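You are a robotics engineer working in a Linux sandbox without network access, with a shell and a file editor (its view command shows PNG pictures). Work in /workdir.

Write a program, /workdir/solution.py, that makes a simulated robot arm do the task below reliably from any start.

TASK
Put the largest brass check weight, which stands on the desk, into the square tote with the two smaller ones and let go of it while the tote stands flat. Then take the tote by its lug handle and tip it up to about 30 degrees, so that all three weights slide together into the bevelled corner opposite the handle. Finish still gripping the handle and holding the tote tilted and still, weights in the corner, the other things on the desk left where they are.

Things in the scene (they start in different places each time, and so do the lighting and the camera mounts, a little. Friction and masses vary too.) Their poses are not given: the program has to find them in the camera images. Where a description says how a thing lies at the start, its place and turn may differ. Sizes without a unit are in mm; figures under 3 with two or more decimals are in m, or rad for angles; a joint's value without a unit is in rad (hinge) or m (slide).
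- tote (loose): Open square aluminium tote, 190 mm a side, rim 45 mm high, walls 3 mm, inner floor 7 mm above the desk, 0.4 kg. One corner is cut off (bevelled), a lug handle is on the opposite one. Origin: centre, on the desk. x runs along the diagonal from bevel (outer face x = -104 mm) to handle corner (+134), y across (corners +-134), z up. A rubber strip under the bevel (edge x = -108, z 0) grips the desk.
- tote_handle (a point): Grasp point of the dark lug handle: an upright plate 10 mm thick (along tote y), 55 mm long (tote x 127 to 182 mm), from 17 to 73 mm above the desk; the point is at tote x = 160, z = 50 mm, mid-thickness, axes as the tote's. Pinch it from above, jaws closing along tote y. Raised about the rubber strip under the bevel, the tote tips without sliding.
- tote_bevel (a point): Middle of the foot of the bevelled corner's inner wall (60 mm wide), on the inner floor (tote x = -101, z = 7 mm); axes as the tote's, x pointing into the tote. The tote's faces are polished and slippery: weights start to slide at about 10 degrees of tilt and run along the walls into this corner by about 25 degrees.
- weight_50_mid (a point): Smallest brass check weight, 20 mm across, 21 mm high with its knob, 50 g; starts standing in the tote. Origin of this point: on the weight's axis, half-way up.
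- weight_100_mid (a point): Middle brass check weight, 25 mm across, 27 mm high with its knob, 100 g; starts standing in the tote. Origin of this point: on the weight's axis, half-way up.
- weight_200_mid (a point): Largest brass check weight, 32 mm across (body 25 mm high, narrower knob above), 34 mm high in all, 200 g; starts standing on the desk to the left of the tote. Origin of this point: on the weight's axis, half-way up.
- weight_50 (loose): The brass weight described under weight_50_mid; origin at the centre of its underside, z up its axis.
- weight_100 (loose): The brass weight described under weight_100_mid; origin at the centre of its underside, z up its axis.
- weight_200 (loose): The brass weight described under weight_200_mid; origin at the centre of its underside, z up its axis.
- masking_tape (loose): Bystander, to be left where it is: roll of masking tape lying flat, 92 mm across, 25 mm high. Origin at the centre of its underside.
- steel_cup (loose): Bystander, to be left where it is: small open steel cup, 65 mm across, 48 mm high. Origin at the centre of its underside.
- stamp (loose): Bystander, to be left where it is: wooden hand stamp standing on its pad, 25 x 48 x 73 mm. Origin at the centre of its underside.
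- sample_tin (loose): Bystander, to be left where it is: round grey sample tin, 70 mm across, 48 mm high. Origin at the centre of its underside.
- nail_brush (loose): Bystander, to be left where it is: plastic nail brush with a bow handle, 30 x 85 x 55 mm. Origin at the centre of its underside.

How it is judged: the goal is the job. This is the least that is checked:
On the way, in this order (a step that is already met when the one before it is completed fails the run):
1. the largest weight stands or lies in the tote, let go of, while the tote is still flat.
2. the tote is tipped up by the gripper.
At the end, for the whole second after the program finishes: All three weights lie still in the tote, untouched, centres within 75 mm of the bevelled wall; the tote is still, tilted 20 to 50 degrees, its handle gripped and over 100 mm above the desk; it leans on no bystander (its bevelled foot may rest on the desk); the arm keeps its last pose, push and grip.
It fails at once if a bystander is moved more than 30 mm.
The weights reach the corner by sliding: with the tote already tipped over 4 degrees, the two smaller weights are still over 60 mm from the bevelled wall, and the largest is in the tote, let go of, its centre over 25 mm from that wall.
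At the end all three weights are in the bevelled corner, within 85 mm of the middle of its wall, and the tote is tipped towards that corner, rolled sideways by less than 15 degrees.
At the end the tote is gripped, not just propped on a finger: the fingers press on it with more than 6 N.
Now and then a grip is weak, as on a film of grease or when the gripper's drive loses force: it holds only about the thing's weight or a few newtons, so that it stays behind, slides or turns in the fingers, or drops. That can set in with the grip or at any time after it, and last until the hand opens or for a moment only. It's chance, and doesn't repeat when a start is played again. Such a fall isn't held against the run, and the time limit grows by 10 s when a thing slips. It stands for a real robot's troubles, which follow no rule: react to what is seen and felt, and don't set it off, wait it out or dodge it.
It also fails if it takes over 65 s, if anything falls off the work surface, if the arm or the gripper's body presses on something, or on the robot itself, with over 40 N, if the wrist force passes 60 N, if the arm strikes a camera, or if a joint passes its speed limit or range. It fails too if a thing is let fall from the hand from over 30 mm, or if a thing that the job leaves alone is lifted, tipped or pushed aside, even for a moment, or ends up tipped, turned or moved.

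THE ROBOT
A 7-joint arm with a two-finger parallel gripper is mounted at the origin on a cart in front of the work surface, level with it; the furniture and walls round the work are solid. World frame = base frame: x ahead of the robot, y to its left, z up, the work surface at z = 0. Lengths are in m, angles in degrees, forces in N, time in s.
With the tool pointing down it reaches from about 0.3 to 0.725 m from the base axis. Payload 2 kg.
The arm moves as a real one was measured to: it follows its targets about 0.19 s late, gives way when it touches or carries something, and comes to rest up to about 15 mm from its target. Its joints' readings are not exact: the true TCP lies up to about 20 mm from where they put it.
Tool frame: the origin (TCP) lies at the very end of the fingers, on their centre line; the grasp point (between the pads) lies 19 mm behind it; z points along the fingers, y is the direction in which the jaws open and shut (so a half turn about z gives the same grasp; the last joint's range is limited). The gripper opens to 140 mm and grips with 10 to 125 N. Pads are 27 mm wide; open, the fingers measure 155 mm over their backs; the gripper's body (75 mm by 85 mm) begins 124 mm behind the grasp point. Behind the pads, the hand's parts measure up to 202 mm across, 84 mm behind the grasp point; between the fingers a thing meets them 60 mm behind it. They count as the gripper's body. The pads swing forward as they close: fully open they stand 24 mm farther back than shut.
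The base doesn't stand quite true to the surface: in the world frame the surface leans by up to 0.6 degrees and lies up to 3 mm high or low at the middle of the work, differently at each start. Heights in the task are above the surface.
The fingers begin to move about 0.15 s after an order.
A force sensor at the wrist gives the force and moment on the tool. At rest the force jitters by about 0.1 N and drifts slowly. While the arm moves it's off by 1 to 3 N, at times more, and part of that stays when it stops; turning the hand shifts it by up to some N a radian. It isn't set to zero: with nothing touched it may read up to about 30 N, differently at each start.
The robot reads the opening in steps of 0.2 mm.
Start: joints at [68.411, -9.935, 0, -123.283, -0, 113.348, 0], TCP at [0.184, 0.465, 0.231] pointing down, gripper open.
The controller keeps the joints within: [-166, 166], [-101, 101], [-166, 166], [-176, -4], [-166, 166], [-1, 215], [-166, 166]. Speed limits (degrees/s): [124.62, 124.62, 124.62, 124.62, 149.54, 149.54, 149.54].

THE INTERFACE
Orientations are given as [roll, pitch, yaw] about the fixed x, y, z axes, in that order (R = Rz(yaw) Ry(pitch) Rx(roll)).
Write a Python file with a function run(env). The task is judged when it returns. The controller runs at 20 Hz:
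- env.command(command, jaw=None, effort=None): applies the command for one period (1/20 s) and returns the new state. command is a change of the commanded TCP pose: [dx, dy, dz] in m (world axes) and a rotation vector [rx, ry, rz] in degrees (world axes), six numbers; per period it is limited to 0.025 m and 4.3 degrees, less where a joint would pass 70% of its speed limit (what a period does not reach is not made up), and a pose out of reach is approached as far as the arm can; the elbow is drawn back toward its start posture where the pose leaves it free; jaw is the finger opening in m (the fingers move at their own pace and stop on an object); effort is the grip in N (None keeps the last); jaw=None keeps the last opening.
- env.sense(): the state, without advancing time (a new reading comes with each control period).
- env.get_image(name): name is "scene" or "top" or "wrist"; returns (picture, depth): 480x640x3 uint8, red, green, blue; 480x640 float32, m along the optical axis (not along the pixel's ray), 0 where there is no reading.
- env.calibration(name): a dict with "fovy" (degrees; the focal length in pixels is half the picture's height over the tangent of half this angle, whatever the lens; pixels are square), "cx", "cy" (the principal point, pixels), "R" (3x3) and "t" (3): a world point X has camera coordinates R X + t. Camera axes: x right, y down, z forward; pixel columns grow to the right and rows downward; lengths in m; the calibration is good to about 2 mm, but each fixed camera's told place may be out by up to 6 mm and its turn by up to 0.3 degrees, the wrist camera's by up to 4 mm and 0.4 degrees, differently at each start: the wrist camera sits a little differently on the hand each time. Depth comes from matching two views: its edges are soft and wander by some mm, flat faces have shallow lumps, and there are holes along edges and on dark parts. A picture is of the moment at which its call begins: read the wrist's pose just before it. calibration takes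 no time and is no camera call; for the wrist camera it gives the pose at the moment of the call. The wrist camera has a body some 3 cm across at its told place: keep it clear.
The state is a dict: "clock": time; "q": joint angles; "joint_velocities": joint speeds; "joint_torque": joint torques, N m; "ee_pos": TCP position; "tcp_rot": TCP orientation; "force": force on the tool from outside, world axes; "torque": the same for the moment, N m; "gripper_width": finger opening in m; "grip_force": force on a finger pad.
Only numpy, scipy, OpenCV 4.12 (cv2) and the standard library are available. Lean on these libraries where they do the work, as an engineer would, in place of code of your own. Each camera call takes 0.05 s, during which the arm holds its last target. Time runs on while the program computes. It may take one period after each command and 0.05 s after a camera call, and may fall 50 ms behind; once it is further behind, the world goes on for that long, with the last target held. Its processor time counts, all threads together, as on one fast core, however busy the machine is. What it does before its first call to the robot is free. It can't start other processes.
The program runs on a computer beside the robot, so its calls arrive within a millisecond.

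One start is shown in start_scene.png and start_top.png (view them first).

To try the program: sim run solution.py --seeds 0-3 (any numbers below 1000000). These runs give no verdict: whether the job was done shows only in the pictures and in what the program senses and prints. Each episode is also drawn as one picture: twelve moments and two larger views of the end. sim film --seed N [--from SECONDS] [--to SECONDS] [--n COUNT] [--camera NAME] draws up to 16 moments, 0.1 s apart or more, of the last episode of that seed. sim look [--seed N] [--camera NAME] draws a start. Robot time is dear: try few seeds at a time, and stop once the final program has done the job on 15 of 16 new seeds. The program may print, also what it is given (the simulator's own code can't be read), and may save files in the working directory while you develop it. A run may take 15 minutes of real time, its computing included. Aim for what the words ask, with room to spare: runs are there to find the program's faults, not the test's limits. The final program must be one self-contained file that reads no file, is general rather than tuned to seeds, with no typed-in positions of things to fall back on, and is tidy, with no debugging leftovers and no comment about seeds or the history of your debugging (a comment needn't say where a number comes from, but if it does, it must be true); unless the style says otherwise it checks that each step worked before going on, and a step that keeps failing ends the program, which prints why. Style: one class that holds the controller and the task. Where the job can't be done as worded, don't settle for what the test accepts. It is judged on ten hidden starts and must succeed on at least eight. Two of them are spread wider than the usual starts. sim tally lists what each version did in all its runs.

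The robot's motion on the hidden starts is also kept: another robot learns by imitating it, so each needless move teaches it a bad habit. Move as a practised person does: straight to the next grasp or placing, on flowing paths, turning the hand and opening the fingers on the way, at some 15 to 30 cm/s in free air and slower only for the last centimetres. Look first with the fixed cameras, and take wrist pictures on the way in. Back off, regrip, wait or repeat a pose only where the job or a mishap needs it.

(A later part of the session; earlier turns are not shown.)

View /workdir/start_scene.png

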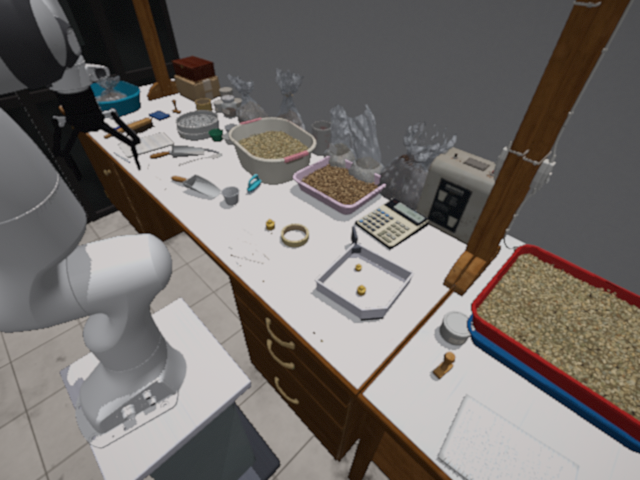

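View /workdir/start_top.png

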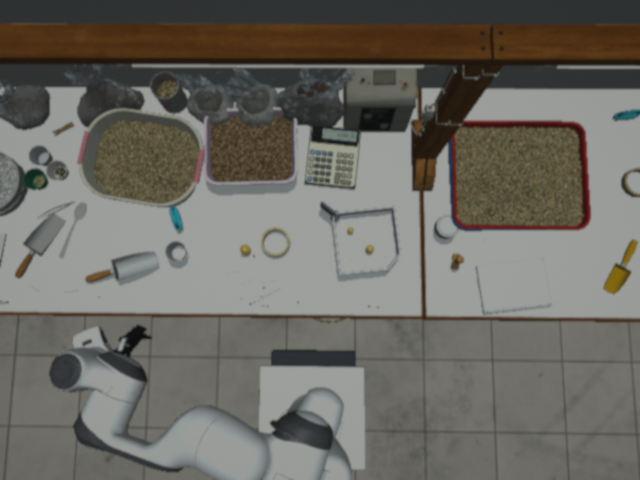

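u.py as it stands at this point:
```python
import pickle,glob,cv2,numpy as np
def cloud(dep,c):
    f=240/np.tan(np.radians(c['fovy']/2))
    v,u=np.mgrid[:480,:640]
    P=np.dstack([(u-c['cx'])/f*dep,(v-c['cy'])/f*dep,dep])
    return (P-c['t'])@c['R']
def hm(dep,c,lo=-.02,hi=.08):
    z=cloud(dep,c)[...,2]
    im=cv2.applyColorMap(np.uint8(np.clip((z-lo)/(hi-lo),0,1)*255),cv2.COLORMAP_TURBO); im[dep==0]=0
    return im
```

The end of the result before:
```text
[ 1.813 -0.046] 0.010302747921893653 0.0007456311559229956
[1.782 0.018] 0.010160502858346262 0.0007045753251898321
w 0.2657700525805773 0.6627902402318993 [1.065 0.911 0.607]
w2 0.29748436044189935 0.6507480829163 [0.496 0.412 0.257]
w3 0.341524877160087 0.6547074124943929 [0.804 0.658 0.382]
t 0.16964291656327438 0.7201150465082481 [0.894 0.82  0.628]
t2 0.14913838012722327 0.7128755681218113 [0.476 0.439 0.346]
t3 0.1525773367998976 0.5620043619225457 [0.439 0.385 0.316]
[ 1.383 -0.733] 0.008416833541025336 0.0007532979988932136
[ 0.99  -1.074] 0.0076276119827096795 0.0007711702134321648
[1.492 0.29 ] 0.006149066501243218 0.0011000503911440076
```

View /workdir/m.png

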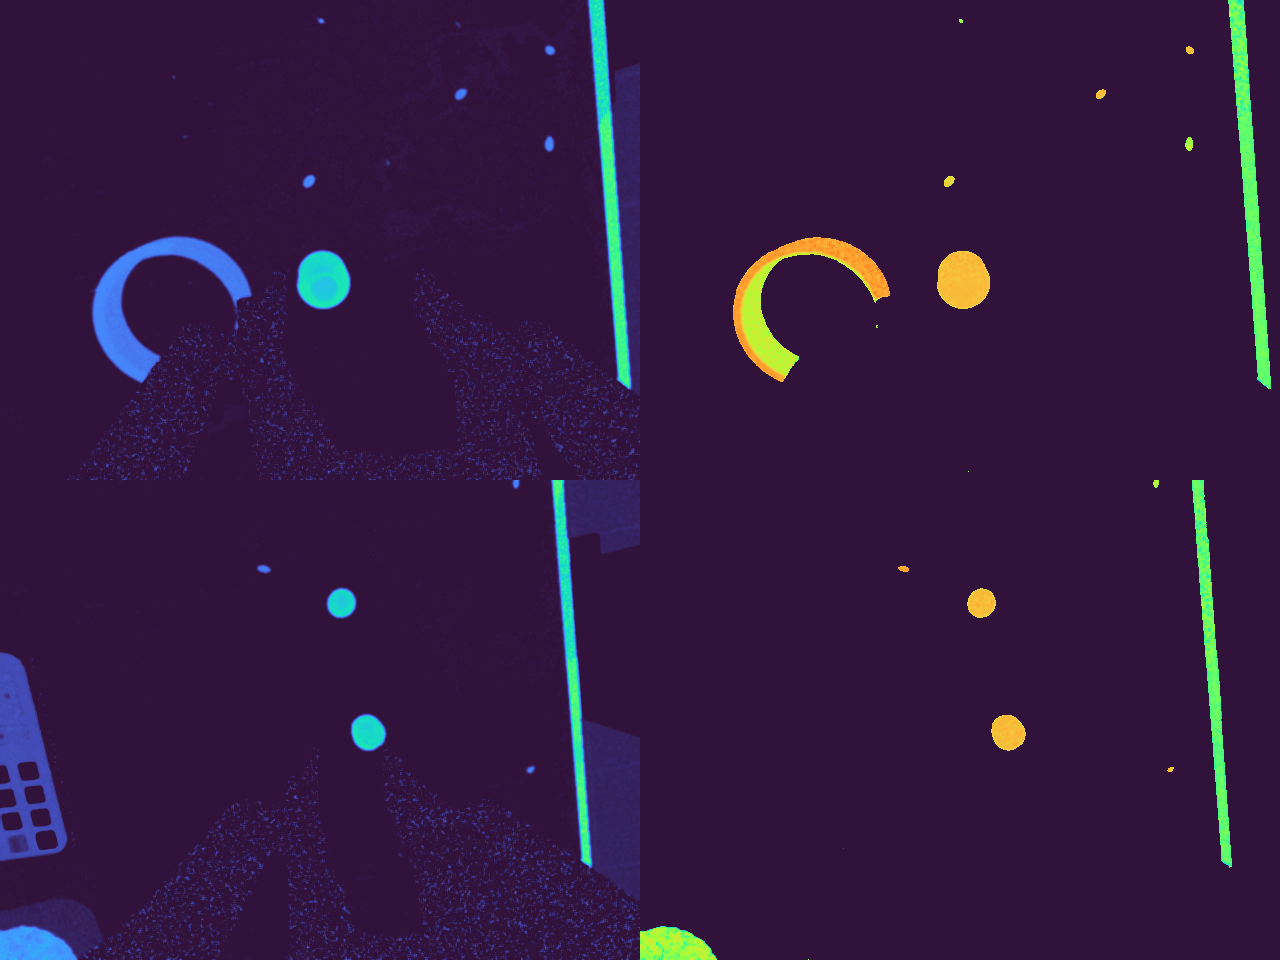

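```bash
cd /workdir; cat > solution.py <<'E'
"""Put the largest check weight into the tote, then tip the tote by its handle.

Lengths are in m and angles in rad. Things are kept in the "desk frame": x and y
as the arm's own readings have them near the hand, z the height above the desk.
"""
from collections import deque
from types import SimpleNamespace

import cv2
import numpy as np
from scipy import ndimage, optimize
from scipy.spatial import cKDTree
from scipy.spatial.transform import Rotation


class ToteTipper:
    """The arm's controller and the task."""

    # Arm. A pose is [x, y, z, lean about x, lean about y, yaw, tip about the hinge].
    X, Y, Z, LEAN_X, LEAN_Y, YAW, TIP = range(7)
    PERIOD = 0.05
    LAG = 0.19
    SPEED = 0.19                    # mean over a stroke; the peak is pi/2 times this
    TURN_RATE = np.radians(40)
    WRIST_RANGE = np.radians(145)
    PAD_HALF_WIDTH = 0.0135
    PAD_THICKNESS = 0.008
    PAD_LENGTH = 0.065

    # Tote, in its own frame.
    OUTLINE = np.array([[0.132, 0], [0, 0.132], [-0.1025, 0.0295], [-0.1025, -0.0295], [0, -0.132]])
    PLATE = np.array([[0.129, 0], [0.180, 0]])
    FLOOR = 0.007
    RIM = 0.045
    PLATE_TOP = 0.073
    PLATE_THICKNESS = 0.010
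    BEVEL_X = -0.101
    HINGE_X = -0.108
    HANDLE_TCP = np.array([0.160, 0, 0.031])

    # Task.
    WEIGHT_WIDTH = 0.032
    WEIGHT_TCP_HEIGHT = 0.007
    HOVER = 0.11
    PICK_JAW, RELEASE_JAW, HANDLE_JAW = 0.062, 0.050, 0.050
    WEIGHT_GRIP, HANDLE_GRIP = 40, 80
    TILT = np.radians(31)
    TRIES = 4

    def __init__(self, env):
        cv2.setNumThreads(1)
        self.random = np.random.default_rng(0)
        self.templates = self.tote_templates()
        self.env = env
        self.state = env.sense()

        self.sent_pos, self.sent_rot = self.tcp()
        self.goal = np.r_[self.sent_pos, 0, 0, np.radians(self.state["tcp_rot"][2]), 0]
        self.strokes = []
        self.time = 0.0
        self.history = deque([(self.state["clock"], self.goal.copy())], maxlen=10)
        self.trim_pos, self.trim_rot = np.zeros(3), np.zeros(3)
        self.trim_gain = np.array([0.15, 0.08])
        self.jaw = self.effort = None
        self.hinge = (np.zeros(3), np.array([0.0, 1.0, 0.0]))

        self.desk_z = 0.0               # height of the desk under the hand, as the arm reads it
        self.lean = np.zeros(2)         # lean that sets the hand square to the desk
        self.fixed_shift = np.zeros(2)  # from the fixed cameras' frame to the desk frame
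        self.camera_shift = 0.0         # sideways error of the wrist camera's mount
        self.tote = None                # x, y, yaw
        self.weight = None              # x, y of the largest weight
        self.small = None               # x, y of the smaller weights, in the tote's frame
        self.clutter = None             # points on whatever stands on the desk
        self.grip_height = self.WEIGHT_TCP_HEIGHT

    # ------------------------------------------------------------------ motion
    # The reference is a sum of smooth strokes. Strokes that overlap in time give
    # rounded paths, and a correction from a picture is just one more stroke.

    def tcp(self):
        rot = Rotation.from_euler("xyz", self.state["tcp_rot"], degrees=True)
        return np.array(self.state["ee_pos"]), rot

    def reference(self, time):
        pose = self.goal.copy()
        for start, duration, change in self.strokes:
            pose -= change * (1 + np.cos(np.pi * np.clip((time - start) / duration, 0, 1))) / 2
        return pose

    def cartesian(self, pose):
        point, axis = self.hinge
        tip = Rotation.from_rotvec(axis * pose[self.TIP])
        lean = Rotation.from_rotvec([pose[self.LEAN_X], pose[self.LEAN_Y], 0])
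        upright = Rotation.from_euler("xyz", [np.pi, 0, pose[self.YAW]])
        return point + tip.apply(pose[:3] - point), tip * lean * upright

    def aim(self, duration, delay=0.0, xy=None, z=None, lean=None, yaw=None, tip=None):
        """Add a stroke that ends at the given values."""
        goal = self.goal.copy()
        parts = ((slice(0, 2), xy), (self.Z, z), (slice(3, 5), lean), (self.YAW, yaw), (self.TIP, tip))
        for index, value in parts:
            if value is not None:
                goal[index] = value
        self.strokes.append((self.time + delay, duration, goal - self.goal))
        self.goal = goal

    def travel_time(self, xy, yaw):
        distance = np.linalg.norm(xy - self.goal[:2])
        turn = abs(yaw - self.goal[self.YAW])
        return max(distance / self.SPEED, 2.2 * np.sqrt(distance), turn / self.TURN_RATE, 0.4)

    def time_left(self):
        return max([start + duration - self.time for start, duration, _ in self.strokes], default=0.0)

    def brake(self, duration=0.2):
        """Replace all strokes by a smooth stop."""
        pose = self.reference(self.time)
        velocity = (pose - self.reference(self.time - self.PERIOD)) / self.PERIOD
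        change = 4 * duration * velocity / np.pi
        self.goal = pose + change / 2
        self.strokes = [(self.time - duration, 2 * duration, change)]

    def step(self):
        """Run one period. Trims take out the error that the arm's lag doesn't explain."""
        clocks, poses = zip(*self.history)
        due = np.array([np.interp(self.state["clock"] - self.LAG, clocks, c) for c in np.array(poses).T])
        (due_pos, due_rot), (pos, rot) = self.cartesian(due), self.tcp()
        self.trim_pos = np.clip(self.trim_pos + self.trim_gain[0] * (due_pos - pos), -0.025, 0.025)
        self.trim_rot = np.clip(self.trim_rot + self.trim_gain[1] * (due_rot * rot.inv()).as_rotvec(), -0.07, 0.07)

        self.time += self.PERIOD
        self.strokes = [s for s in self.strokes if s[0] + s[1] > self.time - self.PERIOD]
        pose = self.reference(self.time)
        pos, rot = self.cartesian(pose)
        move = pos + self.trim_pos - self.sent_pos
        turn = (Rotation.from_rotvec(self.trim_rot) * rot * self.sent_rot.inv()).as_rotvec()
        share = 1 / max(1, np.linalg.norm(move) / 0.022, np.linalg.norm(turn) / np.radians(4))
        move, turn = move * share, turn * share
        self.sent_pos = self.sent_pos + move
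        self.sent_rot = Rotation.from_rotvec(turn) * self.sent_rot
        self.state = self.env.command(np.r_[move, np.degrees(turn)], jaw=self.jaw, effort=self.effort)
        self.history.append((self.state["clock"], pose))

    def run_for(self, duration, until=None):
        """Follow the reference; True if `until` cut it short."""
        for _ in range(int(round(duration / self.PERIOD))):
            self.step()
            if until is not None and until():
                return True
        return False

    def arrive(self, tolerance, until=None):
        """Finish the strokes and let the arm catch up; True if `until` cut it short."""
        def stopped():
            return until is not None and until()

        def there():
            return np.linalg.norm(self.tcp()[0] - self.cartesian(self.goal)[0]) < tolerance

        if not self.run_for(self.time_left(), stopped):
            self.run_for(0.7, lambda: there() or stopped())
        return stopped()

    def touch_sensor(self, limit):
        """A test for an upward push on the hand, over what is felt now."""
        rest = self.state["force"][2]
        return lambda: self.state["force"][2] - rest > limit

    def stay_here(self):
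        """Stop at once, where the arm is."""
        self.goal = self.reference(self.time)
        self.goal[self.Z] = self.state["ee_pos"][2]
        self.strokes = []
        self.history = deque([(self.state["clock"], self.goal.copy())], maxlen=10)

    def rise(self, height):
        """Start upward; returns the delay after which a sideways stroke may begin."""
        duration = 0.3 + 4.5 * abs(self.desk_z + height - self.goal[self.Z])
        self.aim(duration, z=self.desk_z + height)
        return 0.6 * duration

    def close_fingers(self, effort):
        self.jaw, self.effort = 0.0, effort
        widths = deque([np.inf], maxlen=3)

        def shut():
            widths.append(self.state["gripper_width"])
            return np.ptp(widths) < 0.0005 and self.state["grip_force"] > 0.6 * effort

        self.run_for(0.9, shut)

    def open_fingers(self, opening):
        self.jaw = opening
        if not self.run_for(1.0, lambda: self.state["gripper_width"] > opening - 0.006):
            raise RuntimeError("the fingers do not open")

    # -------------------------------------------------------------- tote shape

    @staticmethod
    def turned(xy, angle):
        c, s = np.cos(angle), np.sin(angle)
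        return np.asarray(xy) @ np.array([[c, s], [-s, c]])

    def to_tote(self, xy, tote=None):
        tote = self.tote if tote is None else tote
        return self.turned(xy - tote[:2], -tote[2])

    def from_tote(self, xy):
        return self.turned(xy, self.tote[2]) + self.tote[:2]

    def wall_depth(self, xy):
        """How far points of the tote's frame lie inside its nearest wall."""
        x, y = xy[..., 0], np.abs(xy[..., 1])
        return np.minimum((self.OUTLINE[0, 0] - np.abs(x) - y) / np.sqrt(2), x - self.OUTLINE[2, 0])

    def plate_distance(self, xy):
        along = xy[..., 0] - np.clip(xy[..., 0], *self.PLATE[:, 0])
        return np.hypot(along, xy[..., 1])

    def tote_templates(self):
        """Height-map filters for the tote at every yaw: high rim and handle, low around them."""
        cells = np.stack(np.mgrid[-40:41, -40:41], axis=-1) * 0.005
        templates = []
        for yaw in np.radians(np.arange(-180, 180, 6)):
            xy = self.turned(cells, -yaw)
            depth, plate = self.wall_depth(xy), self.plate_distance(xy)
            rim, handle = np.abs(depth) < 0.007, plate < 0.007
            inside = depth > 0.016
            outside = (depth < -0.016) & (depth > -0.028) & (plate > 0.018)
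            beside = (plate > 0.016) & (plate < 0.028) & (depth < -0.016)
            weights = ((1, rim), (0.3, handle), (-0.8, inside), (-0.4, outside), (-0.1, beside))
            templates.append((yaw, np.float32(sum(w * mask / mask.sum() for w, mask in weights))))
        return templates

    # -------------------------------------------------------------- perception

    def capture(self, name, stride):
        """A picture with its points in the arm's frame (NaN where there is no depth)."""
        self.state = self.env.sense()
        camera = self.env.calibration(name)
        pos, rot = self.tcp()
        picture, depth = self.env.get_image(name)
        picture, depth = picture[::stride, ::stride], depth[::stride, ::stride]
        focal = 240 / np.tan(np.radians(camera["fovy"]) / 2)
        rows, columns = np.mgrid[0:480:stride, 0:640:stride].astype(np.float32)
        rays = np.dstack([(columns - camera["cx"]) / focal, (rows - camera["cy"]) / focal, np.ones_like(rows)])
        to_world = np.array(camera["R"]).T
        rays = cv2.transform(np.float32(rays), to_world)
        eye = -to_world @ camera["t"]
        if name == "wrist":
            eye = eye - rot.apply([0, self.camera_shift, 0])
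        depth = np.where(depth > 0, depth, np.float32(np.nan))
        return SimpleNamespace(picture=picture, depth=depth, rays=rays, eye=eye, focal=focal / stride,
                               points=np.float32(eye) + rays * depth[..., None], pos=pos, rot=rot)

    def fit_plane(self, points, tolerance):
        """The nearly level plane z = a x + b y + c that most of the points lie on."""
        points = points[self.random.integers(len(points), size=1500)].astype(float)
        basis, z = np.c_[points[:, :2], np.ones(len(points))], points[:, 2]
        triples = self.random.integers(len(points), size=(80, 3))
        planes = np.einsum("nij,nj->ni", np.linalg.pinv(basis[triples]), z[triples])
        near = np.abs(planes @ basis.T - z) < tolerance
        near = near[np.argmax(near.sum(axis=1) * (np.hypot(*planes[:, :2].T) < 0.1))]
        for _ in range(3):
            plane = np.linalg.lstsq(basis[near], z[near], rcond=None)[0]
            near = np.abs(basis @ plane - z) < tolerance
        return plane

    def look(self, name):
        """A picture, levelled against the desk in it, with its points in the desk frame."""
        on_hand = name == "wrist"
        view = self.capture(name, 2 if on_hand else 1)
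        sample, colours = view.points[::3, ::3].reshape(-1, 3).copy(), view.picture[::3, ::3].reshape(-1, 3)
        if on_hand:
            depth = self.wall_depth(self.to_tote(sample[:, :2]))
            sample[depth > 0, 2] -= self.FLOOR
            desk = (np.abs(sample[:, 2] - self.desk_z) < 0.045) & (np.abs(depth) > 0.02)
        else:
            desk = (np.abs(sample[:, 2]) < 0.035) & self.in_reach(sample[:, :2])
        if desk.sum() < 300:
            raise RuntimeError(f"the {name} camera does not see the desk")
        anchor = view.pos if on_hand else np.median(sample[desk], axis=0)
        a, b, c = self.fit_plane(sample[desk] - anchor, 0.002 if on_hand else 0.007)

        level = Rotation.from_rotvec([-b, a, 0]).as_matrix()
        shift = np.zeros(2) if on_hand else self.fixed_shift
        view.eye = level @ (view.eye - anchor) + np.r_[anchor[:2] + shift, -c]
        view.rays = cv2.transform(view.rays, level)
        view.points = np.float32(view.eye) + view.rays * view.depth[..., None]
        view.white = np.float32(np.median(colours[desk], axis=0))
        if on_hand:
            self.desk_z, self.lean = anchor[2] + c, np.array([b, -a])
        return view

    @staticmethod
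    def in_reach(xy):
        radius = np.hypot(xy[..., 0], xy[..., 1])
        return (radius > 0.28) & (radius < 0.76) & (xy[..., 0] > 0.28)

    def check_wrist_camera(self):
        """The open pads stand evenly about the TCP; what is seen otherwise is the mount's error."""
        view = self.capture("wrist", 2)
        x, y, z = view.rot.inv().apply(view.points[view.depth < 0.25] - view.pos).T
        pads = (np.abs(x) < 0.01) & (np.abs(z + 0.055) < 0.02)
        faces = [y[pads & (np.abs(y - side * self.state["gripper_width"] / 2) < 0.007)] for side in (-1, 1)]
        if min(map(len, faces)) > 20:
            self.camera_shift = (np.median(faces[0]) + np.median(faces[1])) / 2

    def brass(self, view, tilt=None):
        """Compact brass-coloured spots, as rows of x, y and width, the boldest first.

        They are looked for on the desk, or, given its tilt, on the tipped tote's floor.
        """
        pixel = np.linalg.norm(view.eye - np.r_[self.tote[:2], 0]) if view.eye[2] > 0.6 else view.eye[2]
        pixel /= view.focal
        red, green, blue = cv2.split(np.float32(view.picture) / view.white)
        warmth = cv2.GaussianBlur((red - blue) / (red + blue + 0.15), (0, 0), 0.8)
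        spots = cv2.GaussianBlur(warmth, (0, 0), 0.005 / pixel) - cv2.GaussianBlur(warmth, (0, 0), 0.014 / pixel)
        span = int(0.008 / pixel) * 2 + 1
        peaks = np.argwhere((spots > 0.05) & (spots == cv2.dilate(spots, np.ones((span, span)))))
        eye = view.eye if tilt is None else self.untipped(view.eye, tilt)
        half = int(0.035 / pixel)
        found = []
        for row, column in sorted(peaks, key=lambda peak: -spots[tuple(peak)]):
            top, left = max(row - half, 0), max(column - half, 0)
            patch = np.s_[top:row + half + 1, left:column + half + 1]
            labels, _ = ndimage.label(warmth[patch] > 0.62 * warmth[row, column])
            blob = labels == labels[row - top, column - left]
            if blob[[0, -1]].any() or blob[:, [0, -1]].any():
                continue
            hue = np.sum((green[patch] - blue[patch])[blob]) / np.sum((red[patch] - blue[patch])[blob])
            rays = view.rays[patch][blob]
            if tilt is not None:
                rays = self.untipped(view.eye + rays, tilt) - eye
            reach = (0.015 - eye[2]) / rays[:, 2]
            xy = eye[:2] + rays[:, :2] * reach[:, None]
            width = 2 * np.sqrt(blob.sum() / np.pi) * reach.mean() / view.focal
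            spread = np.sqrt(np.linalg.eigvalsh(np.cov(np.argwhere(blob).T) + 0.1 * np.eye(2))) if blob.sum() > 5 else None
            excess = (view.depth[patch][blob] - reach) * rays[:, 2]
            excess = excess[np.isfinite(excess)]
            if (0.58 < hue < 0.98 and 0.013 < width < 0.048 and spread is not None and spread[1] < 2 * spread[0]
                    and (excess.size == 0 or abs(np.median(excess)) < 0.028)
                    and all(np.linalg.norm(xy.mean(axis=0) - other[:2]) > 0.012 for other in found)):
                found.append(np.r_[xy.mean(axis=0), width])
        return np.array(found).reshape(-1, 3)

    def untipped(self, points, tilt):
        """Desk-frame points in the frame of the tote tipped by `tilt`."""
        xy = self.to_tote(points[..., :2])
        xz = self.turned(np.stack([xy[..., 0] - self.HINGE_X, points[..., 2]], axis=-1), -tilt)
        return np.stack([xz[..., 0] + self.HINGE_X, xy[..., 1], xz[..., 1]], axis=-1)

    def raised_points(self, view):
        """Points on things that stand on the desk, without the depth's speckle."""
        height = cv2.medianBlur(np.nan_to_num(view.points[..., 2]), 3)
        return view.points[(height > 0.014) & (height < 0.16) & (np.abs(view.points[..., 2] - height) < 0.01)]

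    def search_tote(self, views):
        """The tote's rough pose, from the best-matching template on a height map."""
        low, cell, shape = np.array([0.1, -0.7]), 0.005, (170, 260)
        heights = np.zeros(shape, np.float32)
        for view in views:
            points = view.points[view.points[..., 2] < 0.3]
            bins = [low[i] + cell * (np.arange(shape[i] + 1) - 0.5) for i in (0, 1)]
            index = np.rint((points[:, :2] - low) / cell).astype(int)
            inside = ((index >= 0) & (index < shape)).all(axis=1)
            layer = np.zeros(shape, np.float32)
            np.maximum.at(layer, tuple(index[inside].T), np.minimum(points[inside, 2], 0.06))
            heights += layer / len(views)
        reachable = self.in_reach(low + cell * np.stack(np.mgrid[40:shape[0] - 40, 40:shape[1] - 40], axis=-1))
        best_score, best = 0.008, None
        for yaw, template in self.templates:
            scores = cv2.matchTemplate(heights, template, cv2.TM_CCORR) * reachable
            _, score, _, (column, row) = cv2.minMaxLoc(scores)
            if score > best_score:
                best_score, best = score, np.r_[low + cell * (np.array([row, column]) + 40), yaw]
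        if best is None:
            raise RuntimeError("the tote is not to be seen")
        return best

    def fit_tote(self, points, scale):
        """Fit the tote's pose to points on its rim and handle; True if they pin it down."""
        xy = self.to_tote(points[:, :2])
        on_plate = (points[:, 2] > 0.058) & (points[:, 2] < 0.082) & (self.plate_distance(xy) < 0.03)
        on_rim = (points[:, 2] > 0.035) & (points[:, 2] < 0.052) & (np.abs(self.wall_depth(xy)) < 0.03)
        on_rim &= self.plate_distance(xy) > 0.03
        rim, plate = points[on_rim, :2], points[on_plate, :2]
        if len(rim) < 60:
            return False
        rim, plate = rim[::1 + len(rim) // 400], plate[::1 + len(plate) // 60]

        def misses(tote):
            return np.r_[self.wall_depth(self.to_tote(rim, tote)), self.to_tote(plate, tote)[:, 1],
                         (tote - self.tote) * [0.3, 0.3, 0.1]]

        fit = optimize.least_squares(misses, self.tote, loss="soft_l1", f_scale=scale, x_scale=[1, 1, 10], max_nfev=12)
        good = np.abs(fit.fun) < 2.5 * scale
        slopes = optimize.approx_fprime(fit.x, misses, 1e-6)[good] * [1, 1, 10]
        if good.mean() < 0.6 or np.linalg.eigvalsh(slopes.T @ slopes)[0] < 8:
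            return False
        self.tote = fit.x
        return True

    def survey(self):
        """Find the tote, the weights and the clutter with the fixed cameras."""
        top, scene = self.look("top"), self.look("scene")
        self.tote = self.search_tote([top, scene])
        self.clutter = np.vstack([self.raised_points(top), self.raised_points(scene)])
        self.clutter = self.clutter[np.hypot(self.clutter[:, 0], self.clutter[:, 1]) < 0.9]
        self.fit_tote(self.clutter, 0.004)
        spots = self.brass(top)
        local = self.to_tote(spots[:, :2])
        self.small = local[self.wall_depth(local) > 0][:2]
        self.weight = self.largest(spots[self.wall_depth(local) < 0], 0.024)
        if self.weight is None:
            self.weight = self.largest(self.brass(scene), 0.030)
        if self.weight is None:
            raise RuntimeError("the largest weight is not to be seen")

    def largest(self, spots, least_width):
        """The place of the boldest spot within reach that is wide enough for the largest weight."""
        spots = spots[self.in_reach(spots[:, :2]) & (spots[:, 2] > least_width)]
        return spots[0, :2] if len(spots) else None

    def sight_weight(self, radius):
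        """Update the largest weight's place from a wrist picture; True if it was seen."""
        spots = self.brass(self.look("wrist"))
        seen = self.largest(spots[np.linalg.norm(spots[:, :2] - self.weight, axis=1) < radius], 0.027)
        if seen is None:
            return False
        shift = seen - self.weight
        self.weight = seen
        self.fixed_shift = self.fixed_shift + shift
        self.tote[:2] += shift
        self.clutter[:, :2] += shift
        return True

    def sight_tote(self):
        """Update the tote and the smaller weights from a wrist picture; True if the tote was seen."""
        view = self.look("wrist")
        if not self.fit_tote(self.raised_points(view)[::2], 0.002):
            return False
        local = self.to_tote(self.brass(view)[:, :2])
        for spot in local[self.wall_depth(local) > 0]:
            others = self.small[np.linalg.norm(self.small - spot, axis=1) > 0.02]
            self.small = np.vstack([others, spot])
        return True

    def sight_handle(self):
        """Update the tote's pose from a wrist picture of its handle; True if that was seen."""
        view = self.look("wrist")
        points = self.raised_points(view)
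        fitted = self.fit_tote(points[::2], 0.002)
        xy = self.to_tote(points[:, :2])
        top = xy[(np.abs(points[:, 2] - self.PLATE_TOP) < 0.008) & (self.plate_distance(xy) < 0.025)]
        if len(top) < 40:
            return False
        ends = np.percentile(top[:, 0], [2, 98])
        whole = abs(np.ptp(ends) - np.ptp(self.PLATE[:, 0])) < 0.008
        if not (fitted or whole):
            return False
        along = 0.0 if fitted else ends.mean() - self.PLATE[:, 0].mean()
        self.tote[:2] = self.from_tote([along, np.median(top[:, 1])])
        return True

    def measure_tilt(self, views):
        """The tilt at which the tote's floor takes in the most points."""
        points = np.vstack([view.points[(view.points[..., 2] > 0.02) & (view.points[..., 2] < 0.2)] for view in views])
        points = points[np.linalg.norm(points[:, :2] - self.tote[:2], axis=1) < 0.16]
        tilts, counts = np.radians(np.arange(5, 50)), []
        for tilt in tilts:
            local = self.untipped(points, tilt)
            on_floor = np.exp(-((local[:, 2] - self.FLOOR) / 0.008) ** 2)
            counts.append(on_floor[self.wall_depth(local) > 0.012].sum())
        return tilts[np.argmax(counts)] if max(counts) > 100 else None

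    # ---------------------------------------------------------------- planning

    def finger_gap(self, offsets, yaw, opening):
        """Sideways distance from the two open fingers to points given relative to the TCP."""
        x, y = np.abs(self.turned(offsets[..., :2], -yaw)).T
        links = np.where(offsets[..., 2].T > self.PAD_LENGTH - 0.01, 0.03, 0.0)
        beyond_x = np.maximum(x - self.PAD_HALF_WIDTH, 0)
        beyond_y = np.maximum(y - opening / 2 - self.PAD_THICKNESS - links, 0)
        return np.hypot(beyond_x, beyond_y).T

    def wrist_can_reach(self, xy, yaw):
        return abs(yaw - np.arctan2(xy[1], xy[0])) < self.WRIST_RANGE

    def handle_yaw(self):
        """Of the hand's yaws that pinch the handle, the nearest that the wrist can take."""
        xy = self.from_tote(self.HANDLE_TCP[:2])
        yaws = [yaw for yaw in self.tote[2] + np.pi * np.arange(-2, 3) if self.wrist_can_reach(xy, yaw)]
        return min(yaws, key=lambda yaw: abs(yaw - self.goal[self.YAW]))

    def pick_yaw(self):
        """A yaw that keeps the fingers clear of the neighbours and costs little turning."""
        offsets = self.clutter - np.r_[self.weight, 0]
        distance = np.hypot(offsets[:, 0], offsets[:, 1])
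        offsets = offsets[(distance > 0.032) & (distance < 0.13)]
        now, later = self.goal[self.YAW], self.handle_yaw()

        def cost(yaw):
            gaps = np.sort(self.finger_gap(offsets, yaw, self.PICK_JAW))
            crowding = np.maximum(0.03 - gaps[:12], 0).sum() / 12 + 1e-5 * np.sum(gaps < 0.003)
            return 150 * crowding + abs(yaw - now) + abs(later - yaw) + 0.2 * abs(yaw - (now + later) / 2)

        yaws = now + np.radians(np.arange(-120, 121, 5))
        return min((yaw for yaw in yaws if self.wrist_can_reach(self.weight, yaw)), key=cost)

    def place_gaps(self, spots, yaw):
        """The room left round the opening fingers at each of these spots in the tote."""
        reach = self.RELEASE_JAW / 2 + self.PAD_THICKNESS
        corners = self.turned(np.array([[1, 1], [1, -1], [-1, 1], [-1, -1]]) * [self.PAD_HALF_WIDTH, reach], yaw)
        gaps = self.wall_depth(spots[:, None] + corners).min(axis=1)
        for other in self.small:
            offsets = np.c_[other - spots, np.zeros(len(spots))]
            gaps = np.minimum(gaps, self.finger_gap(offsets, yaw, self.RELEASE_JAW) - 0.014)
        return gaps

    def place_spot(self):
        """A free spot in the tote, well up from the bevel, and the hand's yaw there."""
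        spots = np.mgrid[-0.035:0.066:0.005, -0.07:0.071:0.005].reshape(2, -1).T
        later = self.handle_yaw()
        options = []
        for turn in np.radians(np.arange(-90, 91, 15)):
            if self.wrist_can_reach(self.tote[:2], later + turn):
                gaps = self.place_gaps(spots, later + turn - self.tote[2])
                costs = -150 * np.minimum(gaps, 0.022) + 4 * np.linalg.norm(spots - [0.01, 0], axis=1)
                costs += 0.5 * (abs(turn) + abs(later + turn - self.goal[self.YAW]))
                options.append((costs.min(), spots[costs.argmin()], later + turn))
        return min(options, key=lambda option: option[0])[1:]

    def nudge_spot(self, spot, yaw):
        """The nearest spot to this one that still has room."""
        spots = spot + np.mgrid[-0.02:0.021:0.002, -0.02:0.021:0.002].reshape(2, -1).T
        spots = spots[spots[:, 0] > -0.04]
        gaps = self.place_gaps(spots, yaw - self.tote[2])
        return spots[np.argmin(np.linalg.norm(spots - spot, axis=1) - 3 * np.minimum(gaps, 0.016))]

    def carry_height(self, xy):
        """A TCP height that clears whatever stands on the straight way to xy."""
        way = cKDTree(np.linspace(self.goal[:2], xy, 40))
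        near = way.query(self.clutter[:, :2], distance_upper_bound=0.05)[0] < 0.05
        highest = np.percentile(self.clutter[near, 2], 99) if near.any() else 0.0
        return np.clip(highest + 0.04, self.RIM + 0.04, 0.15)

    # -------------------------------------------------------------------- task

    def go_over(self, xy, yaw, height, until=None):
        """Set off to hover above xy, and run until it is time for a wrist picture."""
        low = self.goal[self.Z] < self.desk_z + height - 0.02
        delay = self.rise(height) if low else 0.0
        duration = self.travel_time(xy, yaw)
        self.aim(duration, delay, xy=xy, yaw=yaw, z=self.desk_z + height)
        return self.run_for(delay + max(duration - 0.4, 0.7 * duration), until)

    def sighted(self, sight):
        """Take a wrist picture on the way in, and others nearer by if that one shows too little."""
        for _ in range(3):
            if sight():
                return True
            self.run_for(0.3)
        return False

    def holds_weight(self):
        return 0.012 < self.state["gripper_width"] < 0.045

    def holds_handle(self):
        return abs(self.state["gripper_width"] - self.PLATE_THICKNESS) < 0.004 and self.state["grip_force"] > 15

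    def pick_weight(self):
        self.jaw = self.PICK_JAW
        self.go_over(self.weight, self.pick_yaw(), self.HOVER)
        if not self.sighted(lambda: self.sight_weight(0.06)):
            return "the wrist camera does not see the weight"
        self.aim(0.55, xy=self.weight, lean=self.lean)
        self.aim(1.3, 0.15, z=self.desk_z + self.WEIGHT_TCP_HEIGHT)
        self.run_for(0.65)
        if self.sight_weight(0.02):
            self.aim(0.35, xy=self.weight, z=self.desk_z + self.WEIGHT_TCP_HEIGHT)
        if self.arrive(0.003, self.touch_sensor(7)):
            self.stay_here()
            if self.goal[self.Z] - self.desk_z > 0.015:
                return "the fingers met something above the desk"
        self.close_fingers(self.WEIGHT_GRIP)
        self.grip_height = self.state["ee_pos"][2] - self.desk_z
        if not self.holds_weight():
            return "the fingers missed the weight"
        return None

    def place_weight(self):
        def lost():
            return not self.holds_weight()

        spot, yaw = self.place_spot()
        if self.go_over(self.from_tote(spot), yaw, self.carry_height(self.from_tote(spot)), lost):
            return "the weight slipped out"
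        if not self.sighted(self.sight_tote):
            raise RuntimeError("the wrist camera does not see the tote")
        spot = self.nudge_spot(spot, yaw)
        self.aim(0.5, xy=self.from_tote(spot), lean=self.lean)
        self.aim(1.25, 0.2, z=self.desk_z + self.FLOOR + self.grip_height)
        if self.run_for(0.6, lost):
            return "the weight slipped out"
        if self.sight_tote():
            spot = self.nudge_spot(spot, yaw)
        self.aim(0.4, xy=self.from_tote(spot), z=self.desk_z + self.FLOOR + self.grip_height - 0.001)
        touched = self.touch_sensor(5)
        if self.arrive(0.002, lambda: touched() or lost()):
            if lost():
                return "the weight slipped out"
            self.stay_here()
            if self.goal[self.Z] - self.desk_z - self.FLOOR - self.grip_height > 0.02:
                raise RuntimeError("the weight met something above the tote's floor")
        self.open_fingers(self.RELEASE_JAW)
        self.weight = self.from_tote(spot)
        return None

    def find_weight_again(self):
        """After a mishap: rise, and look for the weight with each camera in turn."""
        self.brake()
        self.jaw = self.RELEASE_JAW if self.goal[self.Z] < self.desk_z + 0.06 else self.PICK_JAW
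        self.rise(0.16)
        self.arrive(0.01)
        last = None
        for _ in range(8):
            for name, least_width in (("wrist", 0.029), ("top", 0.028), ("scene", 0.030)):
                seen = self.largest(self.brass(self.look(name)), least_width)
                if seen is not None:
                    break
            if seen is not None and last is not None and np.linalg.norm(seen - last) < 0.004:
                self.weight = seen
                return
            last = seen
            self.run_for(0.2)
        raise RuntimeError("the largest weight is lost from sight")

    def weight_is_in_tote(self):
        xy = self.to_tote(self.weight)
        return self.wall_depth(xy) > 0 and xy[0] > self.BEVEL_X + 0.035

    def load_tote(self):
        for _ in range(self.TRIES):
            trouble = self.pick_weight() or self.place_weight()
            if trouble:
                print(f"{self.state['clock']:.1f} s: {trouble}")
                self.find_weight_again()
            if self.weight_is_in_tote():
                return
        raise RuntimeError("the largest weight could not be put into the tote")

    def grip_handle(self):
        self.jaw = self.HANDLE_JAW
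        self.go_over(self.from_tote(self.HANDLE_TCP[:2]), self.handle_yaw(), self.HOVER)
        if not self.sighted(self.sight_handle):
            return "the wrist camera does not see the handle"
        self.aim(0.5, xy=self.from_tote(self.HANDLE_TCP[:2]), yaw=self.handle_yaw(), lean=self.lean)
        self.aim(1.0, 0.3, z=self.desk_z + self.HANDLE_TCP[2])
        self.run_for(0.6)
        if self.sight_handle():
            self.aim(0.35, xy=self.from_tote(self.HANDLE_TCP[:2]), z=self.desk_z + self.HANDLE_TCP[2])
        if self.arrive(0.003, self.touch_sensor(7)):
            self.stay_here()
            return "the fingers met something above the handle's grasp point"
        self.close_fingers(self.HANDLE_GRIP)
        return None if self.holds_handle() else "the fingers have no firm grip on the handle"

    def tip_tote(self):
        def lost():
            return not self.holds_handle()

        self.hinge = (np.r_[self.from_tote([self.HINGE_X, 0]), self.desk_z],
                      np.r_[self.turned([0, -1], self.tote[2]), 0])
        self.trim_gain = np.array([0.06, 0.0])
        self.aim(2.6, tip=self.TILT)
        if self.run_for(self.time_left() + self.LAG, lost):
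            return "the handle slipped"
        self.trim_gain = np.zeros(2)
        for _ in range(3):
            if self.run_for(0.4, lost):
                return "the handle slipped"
            views = [self.look("top"), self.look("scene")]
            tilt = self.measure_tilt(views)
            if tilt is None or tilt < self.goal[self.TIP] - np.radians(6):
                return "the tote did not follow the hand"
            spots = np.vstack([self.brass(view, tilt) for view in views])
            spots = spots[self.wall_depth(spots) > -0.01]
            if self.run_for(self.PERIOD, lost):
                return "the handle slipped"
            if not np.any(spots[:, 0] > self.BEVEL_X + 0.07):
                print(f"done: tote at {np.degrees(tilt):.0f} degrees, no weight seen outside the corner")
                return None
            self.aim(0.6, tip=self.goal[self.TIP] + np.radians(4))
            self.run_for(self.time_left(), lost)
        raise RuntimeError("a weight does not slide into the corner")

    def set_down(self):
        """Undo the tipping and let go of the handle, ready for a new grip."""
        self.brake()
        self.aim(0.4 + 2.5 * self.goal[self.TIP], tip=0.0)
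        self.arrive(0.004)
        self.open_fingers(self.HANDLE_JAW)
        self.trim_gain = np.array([0.15, 0.08])

    def tip_up(self):
        for _ in range(self.TRIES):
            trouble = self.grip_handle() or self.tip_tote()
            if not trouble:
                return
            print(f"{self.state['clock']:.1f} s: {trouble}")
            self.set_down()
        raise RuntimeError("the tote could not be tipped")

    def run(self):
        try:
            self.check_wrist_camera()
            self.survey()
            self.load_tote()
            self.tip_up()
        except RuntimeError as reason:
            print(f"stopped: {reason}")


def run(env):
    ToteTipper(env).run()
E
cat > off.py <<'E'
from u import *
import solution,time
np.set_printoptions(precision=3,suppress=True,linewidth=170)
class Env:
    def __init__(s,d): s.d=d
    def sense(s): return s.d['s']
    def calibration(s,n): return s.d[n][1]
    def get_image(s,n): return s.d[n][0]
ims=[]
for f in sorted(glob.glob('data/g_*')):
    d=pickle.load(open(f,'rb')); T=solution.ToteTipper(Env(d)); t=time.process_time()
    T.check_wrist_camera(); T.survey(); y=T.pick_yaw(); t=time.process_time()-t
    sp,y2=T.place_spot()
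    print('%.2f'%t,'%.4f'%T.camera_shift,T.tote,T.weight,T.small.ravel(),np.degrees([y,y2,T.handle_yaw()]),sp, T.brass(T.look('top'))[:,2],T.brass(T.look('scene'))[:,2])
    (im,dep),c=d['top']; F=240/np.tan(np.radians(c['fovy']/2))
    im=cv2.resize(im[120:340,130:500,::-1],None,fx=1.6,fy=1.6,interpolation=cv2.INTER_CUBIC)
    def px(xy,z):
        p=c['R']@np.r_[xy,z]+c['t']; return (int((p[0]/p[2]*F+c['cx']-129.5)*1.6),int((p[1]/p[2]*F+c['cy']-119.5)*1.6))
    cv2.polylines(im,[np.array([px(p,.045) for p in T.from_tote(T.OUTLINE)])],True,(0,0,255))
    cv2.line(im,*[px(p,.07) for p in T.from_tote(T.PLATE)],(0,255,0))
    for q,a in((T.weight,y),(T.from_tote(sp),y2)):
        cv2.line(im,px(q+T.turned([0,.035],a),0),px(q-T.turned([0,.035],a),0),(255,0,0),2)
    ims.append(im)
while len(ims)%3: ims.append(ims[0]*0)
cv2.imwrite('m.png',np.vstack([np.hstack(ims[i:i+3]) for i in range(0,len(ims),3)]))
E
python3 off.py
```

View /workdir/m.png

```text
0.19 -0.0020 [ 0.513 -0.036 -1.955] [0.495 0.246] [-0.003 -0.042] [ 8.411 68.011 68.011] [0.025 0.025] [0.018 0.027 0.013 0.028] [0.023 0.03 ]
0.17 0.0018 [ 0.526 -0.192  1.27 ] [0.554 0.337] [-0.008 -0.034 -0.003  0.025] [68.411 72.756 72.756] [0.05 0.  ] [0.019 0.027 0.015 0.027] [0.023 0.029 0.017]
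0.15 -0.0016 [ 0.549 -0.19  -2.445] [0.418 0.246] [ 0.026 -0.021  0.072  0.012] [53.411 39.926 39.926] [-0.025  0.   ] [0.019 0.026 0.014 0.028] [0.022 0.017 0.029]
0.15 -0.0007 [ 0.546 -0.075 -2.643] [0.529 0.353] [-0.006 -0.001  0.003  0.074] [63.41  28.545 28.545] [0.045 0.   ] [0.02  0.028 0.014 0.027] [0.022 0.016 0.029 0.014]
0.16 -0.0018 [ 0.536 -0.061  1.715] [0.531 0.415] [ 0.036 -0.009 -0.013  0.051] [128.411  98.289  98.289] [-0.015 -0.02 ] [0.029 0.021 0.014 0.028] [0.029 0.022 0.016]
0.16 -0.0009 [ 0.523 -0.201  2.072] [0.478 0.408] [-0.024 -0.024 -0.011  0.068] [158.411 118.691 118.691] [0.03 0.  ] [0.02  0.028 0.014 0.027] [0.022 0.017 0.028]
0.15 -0.0020 [ 0.494 -0.176  1.774] [0.475 0.233] [ 0.003 -0.02   0.04   0.019] [ 83.411  71.666 101.666] [-0.03   0.025] [0.021 0.029 0.027 0.015] [0.03  0.023 0.017]
0.15 0.0002 [ 0.533  0.029 -1.844] [0.434 0.276] [ 0.016 -0.059 -0.012  0.071] [73.411 74.36  74.36 ] [0.025 0.01 ] [0.02  0.028 0.014 0.027] [0.018 0.014 0.028]
0.16 0.0006 [ 0.542 -0.132  0.95 ] [0.511 0.355] [-0.021  0.06   0.059  0.031] [63.411 54.438 54.438] [ 0.01  -0.005] [0.021 0.028 0.015 0.028] [0.022 0.028 0.016]
0.16 -0.0024 [0.665 0.285 0.419] [0.486 0.291] [] [33.412 24.    24.   ] [0.01 0.  ] [0.021 0.028 0.016 0.026] [0.015 0.021 0.028]
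/workdir/solution.py:332: RuntimeWarning: invalid value encountered in scalar divide
  hue = np.sum((green[patch] - blue[patch])[blob]) / np.sum((red[patch] - blue[patch])[blob])
```

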